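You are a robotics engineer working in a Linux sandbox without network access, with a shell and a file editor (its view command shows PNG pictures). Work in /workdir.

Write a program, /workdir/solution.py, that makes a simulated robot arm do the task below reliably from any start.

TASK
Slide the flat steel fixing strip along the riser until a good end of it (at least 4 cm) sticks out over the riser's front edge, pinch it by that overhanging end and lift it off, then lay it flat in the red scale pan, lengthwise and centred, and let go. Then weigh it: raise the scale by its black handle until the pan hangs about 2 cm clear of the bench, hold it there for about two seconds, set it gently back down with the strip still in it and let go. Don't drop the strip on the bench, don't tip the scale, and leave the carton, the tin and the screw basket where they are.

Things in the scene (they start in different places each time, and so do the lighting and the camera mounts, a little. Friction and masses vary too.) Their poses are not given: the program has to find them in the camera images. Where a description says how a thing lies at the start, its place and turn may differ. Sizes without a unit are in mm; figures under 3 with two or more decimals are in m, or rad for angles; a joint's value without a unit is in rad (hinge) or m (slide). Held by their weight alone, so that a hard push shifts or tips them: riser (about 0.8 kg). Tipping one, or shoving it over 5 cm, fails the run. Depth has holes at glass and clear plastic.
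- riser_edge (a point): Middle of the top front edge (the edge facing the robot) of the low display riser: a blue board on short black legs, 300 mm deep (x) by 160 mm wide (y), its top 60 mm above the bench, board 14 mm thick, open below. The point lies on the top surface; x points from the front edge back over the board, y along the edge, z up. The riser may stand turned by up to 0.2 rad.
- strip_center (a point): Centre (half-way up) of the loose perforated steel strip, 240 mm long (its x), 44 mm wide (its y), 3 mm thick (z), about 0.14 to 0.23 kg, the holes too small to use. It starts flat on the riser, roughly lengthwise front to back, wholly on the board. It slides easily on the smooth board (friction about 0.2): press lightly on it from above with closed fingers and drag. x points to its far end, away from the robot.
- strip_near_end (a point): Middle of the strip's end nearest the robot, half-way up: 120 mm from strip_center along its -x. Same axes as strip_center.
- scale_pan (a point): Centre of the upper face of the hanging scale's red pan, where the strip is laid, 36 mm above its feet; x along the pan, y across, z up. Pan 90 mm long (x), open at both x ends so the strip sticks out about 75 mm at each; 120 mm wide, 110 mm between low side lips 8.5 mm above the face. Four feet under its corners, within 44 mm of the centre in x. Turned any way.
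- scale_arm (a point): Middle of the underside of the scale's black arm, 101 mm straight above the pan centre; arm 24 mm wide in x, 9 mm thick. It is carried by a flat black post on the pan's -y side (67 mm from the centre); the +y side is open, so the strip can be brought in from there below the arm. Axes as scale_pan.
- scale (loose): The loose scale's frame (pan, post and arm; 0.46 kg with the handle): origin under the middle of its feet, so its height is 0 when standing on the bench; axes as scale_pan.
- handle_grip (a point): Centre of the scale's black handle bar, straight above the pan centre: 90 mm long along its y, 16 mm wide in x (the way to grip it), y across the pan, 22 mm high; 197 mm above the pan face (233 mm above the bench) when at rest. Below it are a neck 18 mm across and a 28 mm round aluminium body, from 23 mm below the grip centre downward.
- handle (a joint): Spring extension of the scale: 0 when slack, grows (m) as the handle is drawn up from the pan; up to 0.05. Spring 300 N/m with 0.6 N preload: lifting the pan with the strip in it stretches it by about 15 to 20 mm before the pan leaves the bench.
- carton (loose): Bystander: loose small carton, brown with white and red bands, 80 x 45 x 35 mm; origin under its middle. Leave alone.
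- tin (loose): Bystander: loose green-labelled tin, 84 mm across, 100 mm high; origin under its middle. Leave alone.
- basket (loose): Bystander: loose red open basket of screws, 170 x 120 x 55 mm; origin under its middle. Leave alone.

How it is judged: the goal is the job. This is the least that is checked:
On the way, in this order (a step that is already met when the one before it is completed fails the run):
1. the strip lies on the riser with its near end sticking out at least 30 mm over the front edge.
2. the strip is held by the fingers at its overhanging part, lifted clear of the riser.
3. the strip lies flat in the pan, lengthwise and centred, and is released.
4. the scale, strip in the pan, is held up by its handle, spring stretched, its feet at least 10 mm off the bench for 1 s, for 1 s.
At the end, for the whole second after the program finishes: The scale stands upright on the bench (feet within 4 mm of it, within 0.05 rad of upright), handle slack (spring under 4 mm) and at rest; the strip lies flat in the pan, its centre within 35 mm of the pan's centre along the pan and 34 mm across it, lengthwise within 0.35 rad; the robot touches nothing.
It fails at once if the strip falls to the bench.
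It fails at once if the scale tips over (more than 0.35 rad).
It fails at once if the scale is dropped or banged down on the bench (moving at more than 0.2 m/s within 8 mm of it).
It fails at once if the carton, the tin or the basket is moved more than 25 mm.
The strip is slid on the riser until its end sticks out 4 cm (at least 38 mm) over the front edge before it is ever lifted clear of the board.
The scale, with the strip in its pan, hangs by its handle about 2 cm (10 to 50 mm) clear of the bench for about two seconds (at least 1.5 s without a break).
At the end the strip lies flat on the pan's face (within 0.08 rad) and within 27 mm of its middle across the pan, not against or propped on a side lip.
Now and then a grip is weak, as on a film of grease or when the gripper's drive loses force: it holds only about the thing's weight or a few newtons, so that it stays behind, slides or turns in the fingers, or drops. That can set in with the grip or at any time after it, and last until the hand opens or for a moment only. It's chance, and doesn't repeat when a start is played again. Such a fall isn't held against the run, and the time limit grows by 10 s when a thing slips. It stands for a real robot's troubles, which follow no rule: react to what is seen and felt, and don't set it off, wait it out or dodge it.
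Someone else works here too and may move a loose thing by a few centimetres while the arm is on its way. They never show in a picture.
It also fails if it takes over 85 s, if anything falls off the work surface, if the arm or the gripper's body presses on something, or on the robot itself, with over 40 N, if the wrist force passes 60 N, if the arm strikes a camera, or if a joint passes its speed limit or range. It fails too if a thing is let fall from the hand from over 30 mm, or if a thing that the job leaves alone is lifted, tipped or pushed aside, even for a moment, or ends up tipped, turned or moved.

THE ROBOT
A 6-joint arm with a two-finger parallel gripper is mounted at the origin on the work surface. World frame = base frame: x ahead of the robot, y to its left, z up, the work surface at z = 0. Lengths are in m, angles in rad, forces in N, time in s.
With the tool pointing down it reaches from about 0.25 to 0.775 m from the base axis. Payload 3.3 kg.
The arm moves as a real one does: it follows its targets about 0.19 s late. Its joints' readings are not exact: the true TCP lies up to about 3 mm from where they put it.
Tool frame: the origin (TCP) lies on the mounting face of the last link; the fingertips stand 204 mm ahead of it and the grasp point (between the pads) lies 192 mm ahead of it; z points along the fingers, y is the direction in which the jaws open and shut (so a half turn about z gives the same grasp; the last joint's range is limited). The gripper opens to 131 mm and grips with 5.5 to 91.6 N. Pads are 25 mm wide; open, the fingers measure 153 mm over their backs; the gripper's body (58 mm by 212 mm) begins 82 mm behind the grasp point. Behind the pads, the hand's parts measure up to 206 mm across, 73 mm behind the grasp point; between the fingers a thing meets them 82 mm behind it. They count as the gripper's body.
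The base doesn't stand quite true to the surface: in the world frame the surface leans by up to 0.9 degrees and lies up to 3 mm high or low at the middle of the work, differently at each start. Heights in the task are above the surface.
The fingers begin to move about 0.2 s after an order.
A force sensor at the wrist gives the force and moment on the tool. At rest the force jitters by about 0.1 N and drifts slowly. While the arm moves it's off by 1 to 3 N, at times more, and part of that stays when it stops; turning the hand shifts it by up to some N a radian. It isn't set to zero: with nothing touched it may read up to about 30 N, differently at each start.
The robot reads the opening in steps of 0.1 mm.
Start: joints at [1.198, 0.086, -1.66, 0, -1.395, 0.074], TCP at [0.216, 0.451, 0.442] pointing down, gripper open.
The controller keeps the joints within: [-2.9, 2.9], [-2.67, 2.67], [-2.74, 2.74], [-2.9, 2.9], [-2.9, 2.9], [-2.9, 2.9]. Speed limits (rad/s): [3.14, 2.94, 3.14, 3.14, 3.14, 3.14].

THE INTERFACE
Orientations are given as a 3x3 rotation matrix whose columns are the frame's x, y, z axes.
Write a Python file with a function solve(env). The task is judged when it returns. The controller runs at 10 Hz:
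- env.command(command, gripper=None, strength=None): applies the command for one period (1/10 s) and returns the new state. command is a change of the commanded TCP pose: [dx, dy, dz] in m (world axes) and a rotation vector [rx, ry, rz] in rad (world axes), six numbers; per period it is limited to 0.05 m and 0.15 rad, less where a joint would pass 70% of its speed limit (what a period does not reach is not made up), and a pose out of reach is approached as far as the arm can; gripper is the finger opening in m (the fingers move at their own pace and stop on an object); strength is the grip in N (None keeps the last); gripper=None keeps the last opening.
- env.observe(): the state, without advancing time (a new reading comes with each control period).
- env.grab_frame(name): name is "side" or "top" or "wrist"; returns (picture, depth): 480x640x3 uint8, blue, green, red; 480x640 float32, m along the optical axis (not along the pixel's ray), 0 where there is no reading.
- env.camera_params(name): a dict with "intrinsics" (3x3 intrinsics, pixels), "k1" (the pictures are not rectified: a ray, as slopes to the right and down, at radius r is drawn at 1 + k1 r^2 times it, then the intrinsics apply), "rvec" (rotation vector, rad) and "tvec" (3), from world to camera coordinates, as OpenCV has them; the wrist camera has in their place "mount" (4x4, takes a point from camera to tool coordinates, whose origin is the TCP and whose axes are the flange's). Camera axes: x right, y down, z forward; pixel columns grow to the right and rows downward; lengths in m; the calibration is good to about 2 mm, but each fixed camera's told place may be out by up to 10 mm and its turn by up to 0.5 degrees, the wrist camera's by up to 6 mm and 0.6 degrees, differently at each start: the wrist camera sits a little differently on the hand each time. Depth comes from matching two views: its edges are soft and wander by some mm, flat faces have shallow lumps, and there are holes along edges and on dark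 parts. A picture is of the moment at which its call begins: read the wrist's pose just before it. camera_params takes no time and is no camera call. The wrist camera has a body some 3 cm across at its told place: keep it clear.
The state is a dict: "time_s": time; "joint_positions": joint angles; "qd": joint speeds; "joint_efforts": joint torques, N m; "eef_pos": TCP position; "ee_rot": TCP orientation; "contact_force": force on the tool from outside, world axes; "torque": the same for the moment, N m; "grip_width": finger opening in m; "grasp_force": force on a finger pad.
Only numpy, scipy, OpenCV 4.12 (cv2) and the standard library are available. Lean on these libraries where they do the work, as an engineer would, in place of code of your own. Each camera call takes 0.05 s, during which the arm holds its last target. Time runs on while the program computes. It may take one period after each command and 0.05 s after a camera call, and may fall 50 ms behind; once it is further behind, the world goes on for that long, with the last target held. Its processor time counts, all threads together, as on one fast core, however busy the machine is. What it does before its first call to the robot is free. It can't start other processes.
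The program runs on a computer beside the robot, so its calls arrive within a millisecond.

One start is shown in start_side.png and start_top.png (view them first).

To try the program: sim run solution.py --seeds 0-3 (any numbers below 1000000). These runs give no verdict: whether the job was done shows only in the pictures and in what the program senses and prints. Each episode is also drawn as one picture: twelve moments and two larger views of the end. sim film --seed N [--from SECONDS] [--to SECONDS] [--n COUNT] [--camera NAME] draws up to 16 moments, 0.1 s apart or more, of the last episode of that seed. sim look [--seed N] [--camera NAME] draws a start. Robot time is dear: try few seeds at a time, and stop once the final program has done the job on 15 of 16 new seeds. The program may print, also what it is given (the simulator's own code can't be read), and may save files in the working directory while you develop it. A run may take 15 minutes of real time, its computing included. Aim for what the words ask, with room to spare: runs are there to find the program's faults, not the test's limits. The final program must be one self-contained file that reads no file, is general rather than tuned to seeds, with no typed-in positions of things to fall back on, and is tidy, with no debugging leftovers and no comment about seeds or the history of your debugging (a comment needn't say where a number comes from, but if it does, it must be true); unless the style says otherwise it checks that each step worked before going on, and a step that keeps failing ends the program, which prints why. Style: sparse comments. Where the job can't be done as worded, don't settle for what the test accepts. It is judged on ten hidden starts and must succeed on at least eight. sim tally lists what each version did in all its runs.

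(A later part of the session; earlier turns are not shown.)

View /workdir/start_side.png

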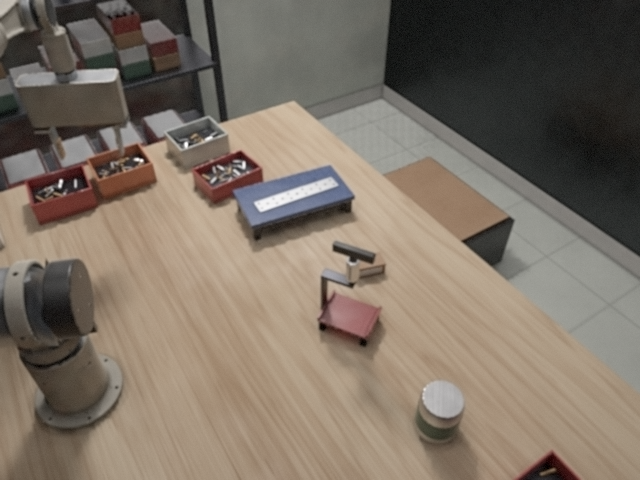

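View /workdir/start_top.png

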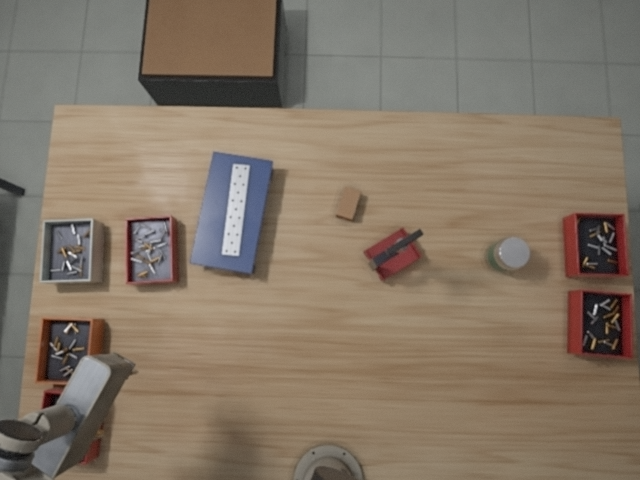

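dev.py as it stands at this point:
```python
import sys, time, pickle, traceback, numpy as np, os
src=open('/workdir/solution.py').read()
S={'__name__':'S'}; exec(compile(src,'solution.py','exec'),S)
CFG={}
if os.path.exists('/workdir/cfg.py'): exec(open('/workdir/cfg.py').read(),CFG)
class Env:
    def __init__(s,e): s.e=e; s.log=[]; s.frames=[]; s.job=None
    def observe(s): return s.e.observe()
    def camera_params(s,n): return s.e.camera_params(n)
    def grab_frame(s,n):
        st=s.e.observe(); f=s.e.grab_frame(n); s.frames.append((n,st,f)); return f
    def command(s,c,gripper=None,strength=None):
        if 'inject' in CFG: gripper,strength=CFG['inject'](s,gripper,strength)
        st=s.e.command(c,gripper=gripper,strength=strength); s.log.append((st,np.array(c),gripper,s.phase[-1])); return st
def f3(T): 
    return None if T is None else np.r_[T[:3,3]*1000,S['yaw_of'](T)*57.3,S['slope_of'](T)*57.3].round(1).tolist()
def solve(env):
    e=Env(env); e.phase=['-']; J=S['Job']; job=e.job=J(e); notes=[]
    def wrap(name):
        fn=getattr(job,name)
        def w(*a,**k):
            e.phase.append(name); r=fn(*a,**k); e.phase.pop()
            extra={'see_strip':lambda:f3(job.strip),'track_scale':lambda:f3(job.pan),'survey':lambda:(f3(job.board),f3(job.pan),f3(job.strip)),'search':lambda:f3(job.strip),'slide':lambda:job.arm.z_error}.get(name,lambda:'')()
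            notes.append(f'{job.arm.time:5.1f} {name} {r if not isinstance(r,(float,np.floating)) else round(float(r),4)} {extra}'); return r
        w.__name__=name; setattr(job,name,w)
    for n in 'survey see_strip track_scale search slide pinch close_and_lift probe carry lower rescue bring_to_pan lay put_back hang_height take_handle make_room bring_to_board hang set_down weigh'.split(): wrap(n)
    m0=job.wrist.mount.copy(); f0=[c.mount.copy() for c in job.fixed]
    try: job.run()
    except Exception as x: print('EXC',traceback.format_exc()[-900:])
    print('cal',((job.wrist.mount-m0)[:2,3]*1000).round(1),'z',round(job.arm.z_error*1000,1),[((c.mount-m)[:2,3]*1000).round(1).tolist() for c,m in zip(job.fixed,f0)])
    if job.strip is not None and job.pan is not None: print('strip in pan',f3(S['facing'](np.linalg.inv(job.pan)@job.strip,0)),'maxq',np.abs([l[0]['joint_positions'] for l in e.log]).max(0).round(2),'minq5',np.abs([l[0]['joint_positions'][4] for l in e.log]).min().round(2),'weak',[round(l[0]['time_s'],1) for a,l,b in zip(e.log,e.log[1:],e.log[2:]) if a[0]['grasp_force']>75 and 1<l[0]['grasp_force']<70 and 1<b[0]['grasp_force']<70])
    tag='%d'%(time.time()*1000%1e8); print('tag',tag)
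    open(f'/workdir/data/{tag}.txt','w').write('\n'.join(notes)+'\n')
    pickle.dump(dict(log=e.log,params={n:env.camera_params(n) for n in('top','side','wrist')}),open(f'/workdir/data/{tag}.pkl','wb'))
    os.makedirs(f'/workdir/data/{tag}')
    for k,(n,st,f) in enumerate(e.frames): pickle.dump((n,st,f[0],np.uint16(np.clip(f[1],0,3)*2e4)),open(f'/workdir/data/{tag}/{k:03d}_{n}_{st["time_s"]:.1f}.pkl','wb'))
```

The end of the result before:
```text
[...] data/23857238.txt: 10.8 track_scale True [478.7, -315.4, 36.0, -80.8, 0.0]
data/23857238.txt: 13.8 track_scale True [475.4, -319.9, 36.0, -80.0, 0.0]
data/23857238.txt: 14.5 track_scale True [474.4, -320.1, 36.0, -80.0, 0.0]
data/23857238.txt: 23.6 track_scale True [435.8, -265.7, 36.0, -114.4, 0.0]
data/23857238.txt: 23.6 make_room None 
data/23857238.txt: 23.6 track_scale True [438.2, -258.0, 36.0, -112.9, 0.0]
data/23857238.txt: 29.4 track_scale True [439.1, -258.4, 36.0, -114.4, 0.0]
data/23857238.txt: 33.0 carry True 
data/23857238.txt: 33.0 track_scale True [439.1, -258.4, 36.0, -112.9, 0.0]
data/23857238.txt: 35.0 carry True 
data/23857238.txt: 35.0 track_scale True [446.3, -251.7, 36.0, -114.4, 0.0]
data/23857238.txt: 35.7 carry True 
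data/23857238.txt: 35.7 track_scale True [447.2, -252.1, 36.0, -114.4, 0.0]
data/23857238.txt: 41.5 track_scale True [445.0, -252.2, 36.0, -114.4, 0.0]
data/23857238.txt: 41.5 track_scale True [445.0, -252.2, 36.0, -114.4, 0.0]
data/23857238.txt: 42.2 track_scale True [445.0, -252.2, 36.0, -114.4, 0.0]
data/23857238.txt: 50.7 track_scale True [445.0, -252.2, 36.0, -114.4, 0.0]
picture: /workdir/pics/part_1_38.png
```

```bash
cd /workdir; cat > inj.sh <<'E'
#!/bin/bash
# inj.sh seed mode phase nth delay
cat > cfg.py <<F
MODE,PH,NTH,DELAY='$2','$3',$4,$5
st=dict(n=0,t0=None,done=False,g=None,s=None,prev=False)
def inject(e,g,s):
    t=e.log[-1][0]['time_s'] if e.log else 0
    if g is not None: st['g']=g
    if s is not None: st['s']=s
    inside=PH in e.phase
    if inside and not st['prev']:
        st['n']+=1
        if st['n']==NTH: st['t0']=t+DELAY; print('inject',MODE,'at',round(t+DELAY,1))
    st['prev']=inside
    if st['t0'] is None or t<st['t0'] or st['done']: return g,s
    if MODE=='weak' and not (g is not None and g>.05): return g,5.5
    if MODE=='moment' and t<st['t0']+.5: return g,5.5
    if MODE=='drop' and t<st['t0']+.4: return e.log[-1][0]['grip_width']+.004,s
    st['done']=True
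    return st['g'],st['s']
F
sim run dev.py --seeds $1; rm cfg.py
E
chmod +x inj.sh
sed -i "s/e.phase.append(name); r=fn(\*a,\*\*k); e.phase.pop()/e.phase.append(name); r=fn(*a,**k); e.phase.pop()\n            if 'st' in CFG and name==CFG['PH']: CFG['st']['prev']=False/" dev.py
./inj.sh 10 weak carry 1 1.8; ./inj.sh 12 drop carry 1 1.8; ./inj.sh 13 moment carry 2 1.0; ./inj.sh 15 drop hang 1 2.0
```

```text
seed 10: ran (72.77 s, 1.07 s of it while the program computed)
  peaks (forces smoothed over 0.04 s; joint_speed as a share of its limit): {'wrist_N': 16.81, 'joint_speed': 0.44}
  printed:
     10.2 s  slid: the strip sticks out 59 mm
     13.7 s  lifted the strip by its end
    inject weak at 15.5
     15.7 s  the strip slipped
     28.2 s  picked the strip up again
     38.3 s  lifted the strip by its end
     38.8 s  the strip slipped
     48.6 s  lifted the strip by its end
     62.1 s  laid the strip in the pan
     68.0 s  held the scale 21 mm above the bench
     71.2 s  done
    cal [3.7 3. ] z 1.5 [[1.8, -1.3], [15.1, -0.2]]
    strip in pan [-1.1, 2.0, 3.1, 1.1, 0.2] maxq [1.2  0.93 2.15 0.35 1.71 2.42] minq5 0.73 weak [15.7, 33.1, 39.4]
    tag 23974048
seed 10 drawn, picture: /workdir/pics/film_18_10.png
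1 run
seed 12: ran (59.67 s, 0.77 s of it while the program computed)
  peaks (forces smoothed over 0.04 s; joint_speed as a share of its limit): {'wrist_N': 42.96, 'joint_speed': 0.43}
  printed:
     11.1 s  slid: the strip sticks out 58 mm
     14.5 s  lifted the strip by its end
    inject drop at 16.3
     16.6 s  the strip slipped
     29.0 s  picked the strip up again
     38.5 s  lifted the strip by its end
     49.1 s  laid the strip in the pan
     55.0 s  held the scale 22 mm above the bench
     58.2 s  done
    cal [-1.4 -0.2] z -4.8 [[0.5, -4.1], [18.8, 7.1]]
    strip in pan [-1.0, 3.0, 3.0, -0.5, 0.4] maxq [1.2  0.54 2.51 0.36 1.5  1.54] minq5 0.59 weak []
    tag 24055950
seed 12 drawn, picture: /workdir/pics/film_19_12.png
1 run
seed 13: ran (79.71 s, 1.36 s of it while the program computed)
  peaks (forces smoothed over 0.04 s; joint_speed as a share of its limit): {'wrist_N': 22.31, 'joint_speed': 0.45}; upsets: ['scale was moved 32 mm at 17.0 s']
  printed:
     10.6 s  slid: the strip sticks out 50 mm
     14.1 s  lifted the strip by its end
    inject moment at 18.4
     18.6 s  the strip slipped
     31.5 s  picked the strip up again
     51.7 s  moved the scale: 97 mm of room for the strip
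     57.8 s  lifted the strip by its end
     69.1 s  laid the strip in the pan
     75.1 s  held the scale 21 mm above the bench
     78.3 s  done
    cal [ 0.4 -4. ] z -2.9 [[-6.8, -7.4], [11.9, 12.2]]
    strip in pan [-0.0, 1.0, 3.1, -0.9, 0.3] maxq [1.2  0.7  2.32 0.32 1.66 1.98] minq5 0.73 weak [18.5, 36.7]
    tag 24153271
seed 13 drawn, picture: /workdir/pics/film_20_13.png
1 run
seed 15: stopped at 32.47 s: the force at the wrist passed 60 N (32.47 s, 0.57 s of it while the program computed)
  peaks (forces smoothed over 0.04 s; joint_speed as a share of its limit): {'wrist_N': 60.16, 'joint_speed': 0.45}
  printed:
     11.5 s  slid: the strip sticks out 59 mm
     14.9 s  lifted the strip by its end
     26.4 s  laid the strip in the pan
    inject drop at 30.6
seed 15 drawn, picture: /workdir/pics/film_21_15.png
1 run
```

```bash
cd /workdir; cat > tr.py <<'E'
import pickle,sys,numpy as np
log=pickle.load(open(f'data/{sys.argv[1]}.pkl','rb'))['log']; f0=log[0][0]['contact_force']
if len(sys.argv)>2: sel=lambda s:float(sys.argv[2])<s['time_s']<float(sys.argv[3])
else: sel=lambda s:np.linalg.norm(s['contact_force']-f0)>17
for s,c,g,ph in log:
    if sel(s): print(ph,round(s['time_s'],1),((s['eef_pos']+.192*s['ee_rot'][:,2])*1000).round(1),(c[2]*1000).round(2),(s['contact_force']-f0).round(1),round(s['grip_width'],4),round(s['grasp_force'],1),(s['ee_rot'].T@s['torque']).round(2))
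E
python3 tr.py 24055950; python3 tr.py 24153271; python3 tr.py 23974048 37.5 39.6;  grep -v probe data/24153271.txt | head -40; python3 tr.py 24153271 6 9.3; sim film --seed 15 --from 30 --to 32.5 --n 12 --camera side
```

View /workdir/pics/film_20_13.png

View /workdir/pics/film_21_15.png

```text
slide 7.4 [541.6 314.3  72.3] 0.04 [ 0.3  1.6 19. ] 0.0004 9.0 [-0.17 -0.01 -0.05]
rescue 19.2 [352.7  44.4  14.9] 0.0 [-11.9   6.1  33.3] 0.0004 16.3 [-0.67 -1.49 -0.16]
rescue 19.3 [353.1  44.3  14.7] 2.41 [-13.3   5.9  42. ] 0.0004 20.6 [-0.91 -1.41 -0.16]
rescue 19.4 [353.1  44.3  14.7] 0.0 [-13.    6.3  41.7] 0.0004 20.4 [-0.82 -1.43 -0.14]
rescue 19.5 [353.1  44.3  14.7] 0.0 [-13.1   6.3  41.6] 0.0004 20.3 [-0.81 -1.43 -0.16]
rescue 19.6 [353.6  44.   14.9] 0.0 [-1.5 -0.8 27.5] 0.0148 13.3 [-0.77  0.92 -0.16]
put_back 26.7 [439.1  -7.3  11. ] 2.23 [-2.4  4.9 23.6] 0.072 11.2 [-0.79 -0.8   0.02]
close_and_lift 26.8 [439.1  -7.4  11. ] 0.0 [-2.5  5.5 23.4] 0.072 11.2 [-0.67 -0.9   0.05]
close_and_lift 26.9 [439.1  -7.3  11. ] 0.0 [-2.6  5.8 23.5] 0.072 11.1 [-0.65 -0.95  0.07]
slide 7.2 [629.8 297.   74.4] 0.08 [ 2.5  1.3 17. ] 0.0004 8.5 [0.12 0.17 0.27]
close_and_lift 37.6 [401.9 255.   66.9] 0.0 [0.7 0.8 1.4] 0.0428 80.0 [-0.2  -0.35  0.09]
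close_and_lift 37.7 [401.9 255.   66.9] 6.0 [0.8 0.7 1.2] 0.0428 80.0 [-0.21 -0.36  0.1 ]
close_and_lift 37.8 [401.6 254.6  67. ] 6.0 [ 0.7  1.1 -1.5] 0.0428 80.0 [-0.12 -0.5   0.09]
close_and_lift 37.9 [399.8 252.   69.6] 6.0 [ 1.   0.2 -3.1] 0.0428 80.0 [-0.3  -0.74  0.15]
close_and_lift 38.0 [400.1 252.6  76.3] 0.0 [ 0.4  0.7 -2.6] 0.0428 80.0 [-0.25 -0.75  0.15]
close_and_lift 38.1 [401.7 254.2  82. ] 0.0 [ 0.6  0.3 -0.8] 0.0428 80.0 [-0.23 -0.68  0.13]
close_and_lift 38.2 [401.9 254.5  83.8] 0.0 [ 1.   0.6 -1.8] 0.0428 80.0 [-0.25 -0.74  0.14]
close_and_lift 38.3 [401.6 254.3  83.9] 0.0 [ 0.5  0.4 -2.2] 0.0428 80.0 [-0.26 -0.74  0.14]
carry 38.6 [401.7 254.4  84.5] 4.84 [ 0.2  0.5 -2.2] 0.0428 80.0 [-0.21 -0.78  0.12]
carry 38.8 [402.3 254.5  86.8] 2.24 [-0.2  2.4 -3.2] 0.0429 80.6 [-0.03 -0.63  0.08]
rescue 38.9 [403.  253.3  90.7] 0.0 [ 0.8  0.8 -1.9] 0.0428 80.0 [-0.28 -0.73  0.16]
rescue 39.0 [403.3 252.1  91.5] 0.0 [ 0.7  0.9 -2. ] 0.0428 80.0 [-0.26 -0.72  0.15]
rescue 39.1 [403.3 251.5  91.7] 0.0 [ 0.6  0.3 -1.9] 0.0428 80.0 [-0.28 -0.73  0.16]
rescue 39.2 [403.4 251.2  91.8] 0.0 [ 0.2  0.6 -1.8] 0.0428 80.0 [-0.27 -0.73  0.16]
rescue 39.3 [403.5 251.2  91.9] 0.0 [ 0.5  0.5 -2. ] 0.0428 80.0 [-0.27 -0.75  0.15]
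rescue 39.4 [403.7 251.2  92.1] 0.0 [ 0.3  1.  -1.2] 0.0438 12.0 [-0.27 -0.59  0.18]
rescue 39.5 [403.8 251.3  92.2] 0.09 [ 0.2  0.3 -1.3] 0.0438 12.0 [-0.34 -0.59  0.18]
  2.3 survey None ([659.6, 278.4, 60.0, -5.8, 0.0], [631.0, -263.1, 36.0, 87.3, 0.0], [650.1, 299.4, 63.1, 6.7, 0.2])
  4.0 see_strip True [649.1, 299.3, 63.2, 6.7, 0.1]
 10.6 see_strip True [573.6, 292.0, 63.2, 6.4, 0.2]
 10.6 slide None -0.002876239115724738
 10.6 track_scale True [630.0, -265.0, 36.0, 85.8, 0.0]
 11.8 see_strip True [574.6, 292.1, 63.1, 6.4, 0.2]
 14.1 close_and_lift True 
 14.1 pinch True 
 14.1 track_scale True [631.0, -264.1, 36.0, 87.3, 0.0]
 17.4 carry True 
 17.4 track_scale True [612.8, -290.3, 36.0, 85.8, 0.0]
 18.6 carry False 
 24.8 track_scale True [607.0, -300.9, 36.0, 85.8, 0.0]
 24.8 search None [544.2, -130.8, 2.8, -94.2, 0.1]
 24.8 rescue None 
 24.8 bring_to_pan None 
 24.8 track_scale True [612.8, -290.3, 36.0, 85.8, 0.0]
 27.4 see_strip True [544.1, -132.8, 2.5, -94.2, 0.1]
 31.5 carry True 
 31.5 close_and_lift True 
 34.6 carry True 
 37.3 lower None 
 38.7 see_strip True [566.6, 262.8, 63.2, -5.8, 0.3]
 38.7 bring_to_board None 
 38.7 put_back None 
 38.7 track_scale True [612.8, -290.3, 36.0, 87.3, 0.0]
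 41.9 track_scale True [607.2, -302.0, 36.0, 87.3, 0.0]
 42.6 track_scale True [607.2, -301.0, 36.0, 87.3, 0.0]
 44.2 take_handle True 
 50.1 set_down None 
 51.7 track_scale True [667.7, -274.4, 36.0, 121.7, 0.0]
 51.7 make_room None 
 51.7 track_scale True [671.2, -262.9, 36.0, 121.7, 0.0]
 55.6 see_strip True [565.7, 263.9, 63.1, -5.8, 0.0]
 57.8 close_and_lift True 
 57.8 pinch True 
 57.8 track_scale True [670.9, -264.2, 36.0, 121.7, 0.0]
 60.7 carry True 
 60.7 track_scale True [669.0, -263.1, 36.0, 121.7, 0.0]
 62.7 carry True 
slide 6.0 [629.5 297.   79.2] -0.78 [0.7 1.3 0.2] 0.0004 0.0 [-0.   -0.09  0.31]
slide 6.1 [629.4 297.   78.4] -0.78 [ 0.9  1.3 -0. ] 0.0004 0.0 [ 0.   -0.1   0.31]
slide 6.2 [629.5 297.   77.7] -0.78 [0.9 1.3 0.5] 0.0004 0.0 [ 0.   -0.09  0.32]
slide 6.3 [629.5 297.   76.9] -0.78 [0.8 1.2 0.3] 0.0004 0.0 [-0.01 -0.07  0.3 ]
slide 6.4 [629.4 297.1  76.1] -0.78 [1.  1.2 0.5] 0.0004 0.0 [ 0.   -0.09  0.32]
slide 6.5 [629.4 297.   75.3] -0.78 [0.9 0.9 0.2] 0.0004 0.0 [-0.   -0.1   0.31]
slide 6.6 [629.4 297.   74.5] -0.78 [0.7 1.  2.2] 0.0004 1.3 [ 0.02 -0.15  0.31]
slide 6.7 [629.5 297.   74.5] -0.78 [-1.5  1.   6.8] 0.0004 3.3 [ 0.07 -0.58  0.29]
slide 6.8 [629.8 297.1  74.4] 2.56 [-1.5  0.6  8.6] 0.0004 4.2 [ 0.05 -0.68  0.29]
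slide 6.9 [629.8 297.   74.4] 0.03 [-1.7  0.8  8.5] 0.0004 4.2 [ 0.09 -0.68  0.3 ]
slide 7.0 [629.8 297.1  74.4] 0.05 [-1.6  0.7  8.5] 0.0004 4.2 [ 0.08 -0.69  0.29]
slide 7.1 [629.8 297.1  74.4] 0.05 [-0.8 -0.2  9.1] 0.0004 4.4 [-0.13 -0.55  0.31]
slide 7.2 [629.8 297.   74.4] 0.08 [ 2.5  1.3 17. ] 0.0004 8.5 [0.12 0.17 0.27]
slide 7.3 [629.3 297.   74.4] 0.4 [ 5.5  1.4 15.1] 0.0004 7.5 [0.09 0.8  0.31]
slide 7.4 [626.7 296.6  74.4] 0.32 [ 4.7  1.1 14.3] 0.0004 7.0 [0.07 0.73 0.29]
slide 7.5 [623.1 296.1  74.4] 0.29 [ 4.5  1.3 13.7] 0.0004 6.5 [0.05 0.66 0.3 ]
slide 7.6 [618.8 295.6  74.5] 0.27 [ 4.1  0.7 12.2] 0.0004 6.0 [0.05 0.62 0.29]
slide 7.7 [613.9 295.1  74.6] 0.21 [ 4.6  2.  11. ] 0.0004 5.5 [0.08 0.58 0.31]
slide 7.8 [608.4 294.6  74.7] 0.17 [ 4.2  2.  10.4] 0.0004 5.2 [0.08 0.55 0.31]
slide 7.9 [602.5 294.   74.7] 0.14 [4.4 0.9 9.8] 0.0004 4.9 [0.08 0.49 0.3 ]
slide 8.0 [596.4 293.4  74.8] 0.12 [4.  0.9 9.1] 0.0004 4.6 [0.07 0.49 0.3 ]
slide 8.1 [590.2 292.8  74.8] 0.09 [3.2 1.1 8.8] 0.0004 4.4 [0.08 0.42 0.32]
slide 8.2 [584.  292.2  74.9] 0.08 [3.4 1.1 8.4] 0.0004 4.3 [0.1  0.44 0.31]
slide 8.3 [578.  291.7  75. ] 0.06 [3.7 1.6 8.2] 0.0004 4.2 [0.11 0.42 0.31]
slide 8.4 [572.4 291.1  75.1] 0.05 [3.5 1.7 7.6] 0.0004 4.1 [0.09 0.41 0.31]
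slide 8.5 [567.2 290.6  75.1] 0.03 [3.1 1.5 7.7] 0.0004 4.0 [0.1  0.4  0.31]
slide 8.6 [562.7 290.2  75.1] 0.03 [3.3 1.4 7.7] 0.0004 3.9 [0.12 0.39 0.32]
slide 8.7 [558.8 289.8  75.2] 0.03 [3.1 0.9 8.1] 0.0004 3.9 [0.12 0.36 0.31]
slide 8.8 [555.7 289.5  75.2] 0.04 [2.8 1.4 7.3] 0.0004 3.8 [0.12 0.39 0.32]
slide 8.9 [553.5 289.3  75.2] 0.0 [2.5 1.3 7.9] 0.0004 3.8 [0.13 0.35 0.3 ]
slide 9.0 [552.2 289.2  75.3] 0.0 [3.5 1.  7.6] 0.0004 3.8 [0.13 0.36 0.32]
slide 9.1 [551.6 289.2  75.3] 0.0 [3.3 0.9 7.6] 0.0004 3.8 [0.12 0.37 0.3 ]
slide 9.2 [551.5 289.1  75.3] 6.0 [2.9 0.7 4.3] 0.0004 2.2 [0.04 0.24 0.3 ]
picture: /workdir/pics/part_2_15.png
```

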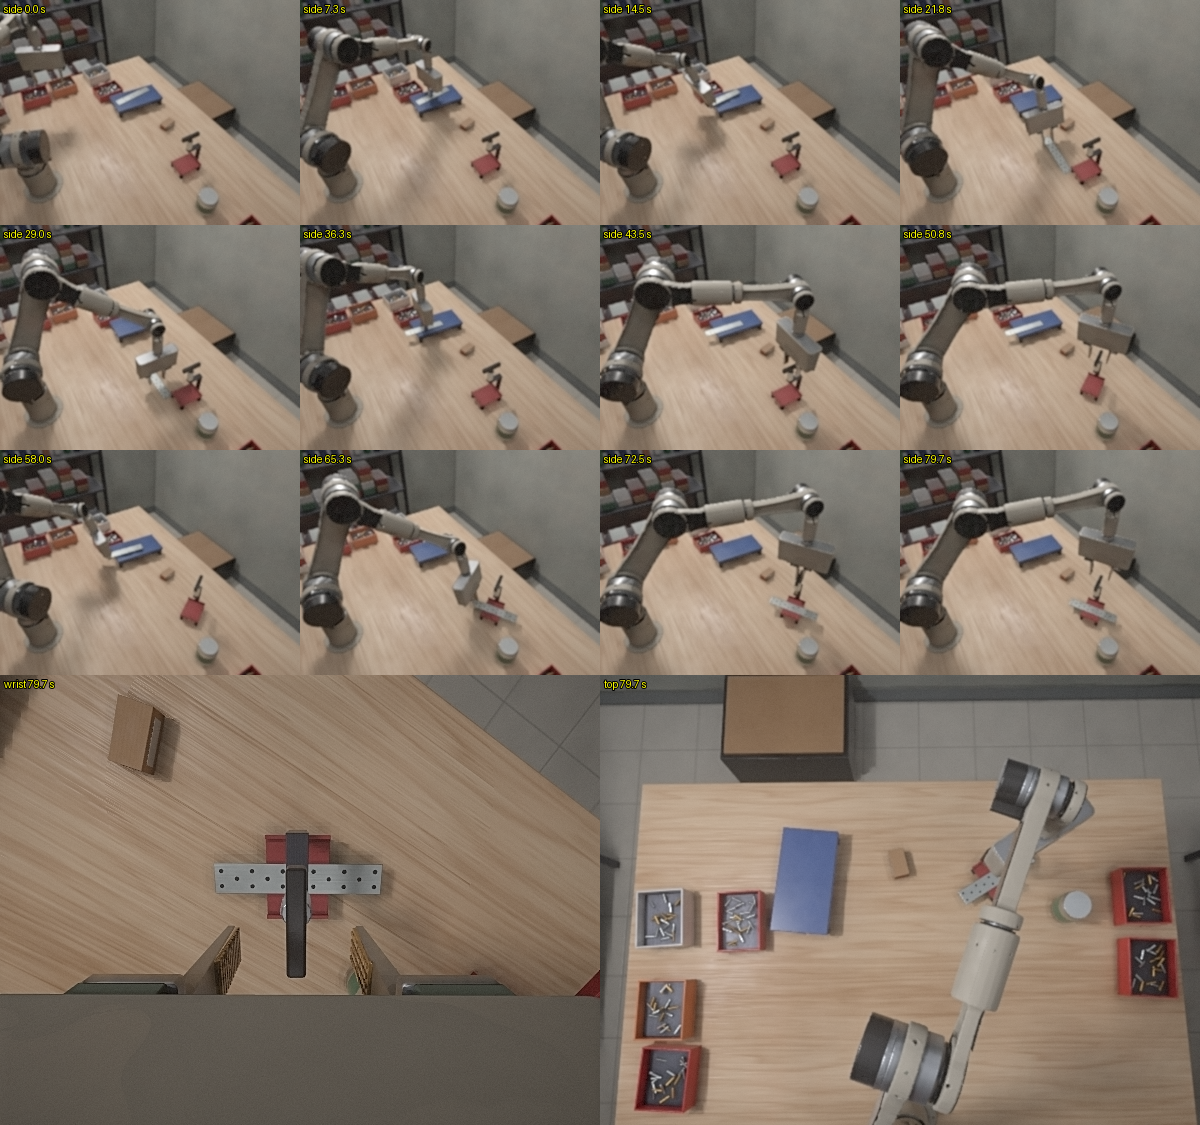

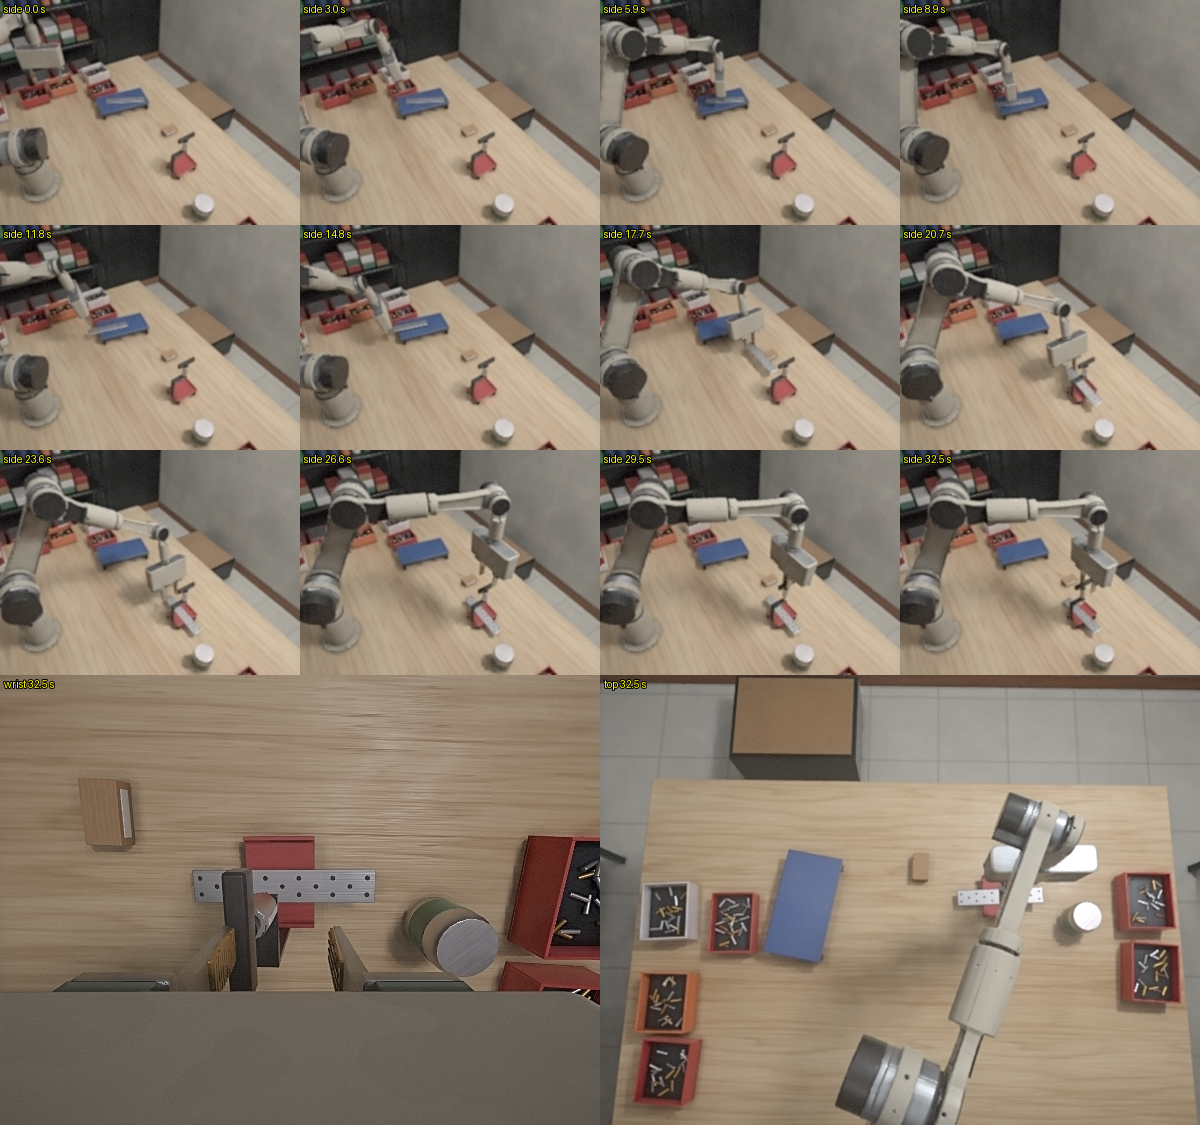

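```bash
cd /workdir; awk '$1>33 && $1<52' data/23974048.txt; for f in data/238*.txt data/2356*.txt data/24*.txt; do echo $f $(grep probe $f | awk '{printf "%.1f ", $3*1000}'); done; cat > show.py <<'E'
import sys,glob,pickle,cv2,numpy as np
fs=[f for f in sorted(glob.glob(f'data/{sys.argv[1]}/*')) if float(sys.argv[2])<=float(f.split('_')[-1][:-4])<=float(sys.argv[3])][:9]
im=[cv2.putText(pickle.load(open(f,'rb'))[2].copy(),f.split('/')[-1],(5,470),0,.8,(0,255,255),2) for f in fs]
im+=[im[0]*0]*(-len(im)%3)
cv2.imwrite('m.png',np.vstack([np.hstack(im[i:i+3]) for i in range(0,len(im),3)]))
E
python3 show.py 23974048 35 39
```

View /workdir/m.png

```text
 33.7 lower None 
 34.9 see_strip True [499.4, 240.2, 62.9, -8.5, 0.1]
 34.9 bring_to_board None 
 34.9 put_back None 
 34.9 track_scale True [518.5, -250.7, 36.0, -144.6, 0.0]
 36.0 see_strip True [500.4, 240.1, 62.9, -8.5, 0.0]
 37.6 probe -0.0033 
 38.3 probe -0.0045 
 38.3 close_and_lift True 
 38.3 pinch True 
 38.3 track_scale True [519.8, -250.9, 36.0, -146.1, 0.0]
 38.8 probe -0.0143 
 38.8 carry False 
 43.9 track_scale False [519.8, -250.9, 36.0, -146.1, 0.0]
 43.9 search None [503.4, 266.9, 62.9, -7.6, 0.1]
 43.9 rescue None 
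 43.9 bring_to_pan None 
 43.9 track_scale True [519.0, -251.5, 36.0, -146.1, 0.0]
 46.4 see_strip True [502.3, 266.1, 62.9, -7.6, 0.0]
 47.9 probe -0.0034 
 48.6 probe -0.0047 
 48.6 close_and_lift True 
 48.6 pinch True 
 48.6 track_scale True [519.3, -250.1, 36.0, -146.1, 0.0]
 50.7 probe -0.0046 
 50.8 probe -0.0045 
 51.1 probe -0.0045 
 51.2 probe -0.0047 
 51.4 probe -0.0046 
 51.7 probe -0.0045 
data/23843243.txt -0.1 -1.2 -1.1 -1.0 -1.4 -1.1 -1.4 -1.4 -1.2
data/23849761.txt 3.0 1.9 2.0 1.7 2.0 2.0 1.8 1.8 1.7 1.9 1.9 1.8 1.8 2.3 2.4
data/23857238.txt 1.0 0.1 0.2 0.1 0.1 -0.0 0.2 0.2
data/23858273.txt -0.4 -1.3 -1.4 -1.3 -1.3 -1.3 -1.3 -1.3 -1.4 -1.3 -1.3
data/23561942.txt 4.2 2.9 3.0 2.9 3.1 2.9 3.0
data/23562639.txt 2.4 1.7 1.7 1.7 1.6 1.6 1.6 1.6 1.6 1.6
data/23564554.txt 5.4 4.0 4.0 4.1 4.1 4.1 4.1 4.1 4.1 4.0 3.9 4.0 4.0 3.9
data/24055950.txt 4.7 3.8 3.7 3.8 3.8 3.8 -33.7 5.5 5.8 4.5 5.1 5.1 5.0 5.0 5.2 4.8 3.7 3.9 3.9 3.9 3.9 3.7 3.8 3.9
data/24153271.txt 1.9 0.6 0.7 0.7 0.9 0.8 0.7 0.8 0.5 0.7 -69.3 2.9 3.1 1.4 2.0 2.2 2.2 2.4 1.9 0.8 0.7 0.8 0.7 0.7 0.8 0.6
```

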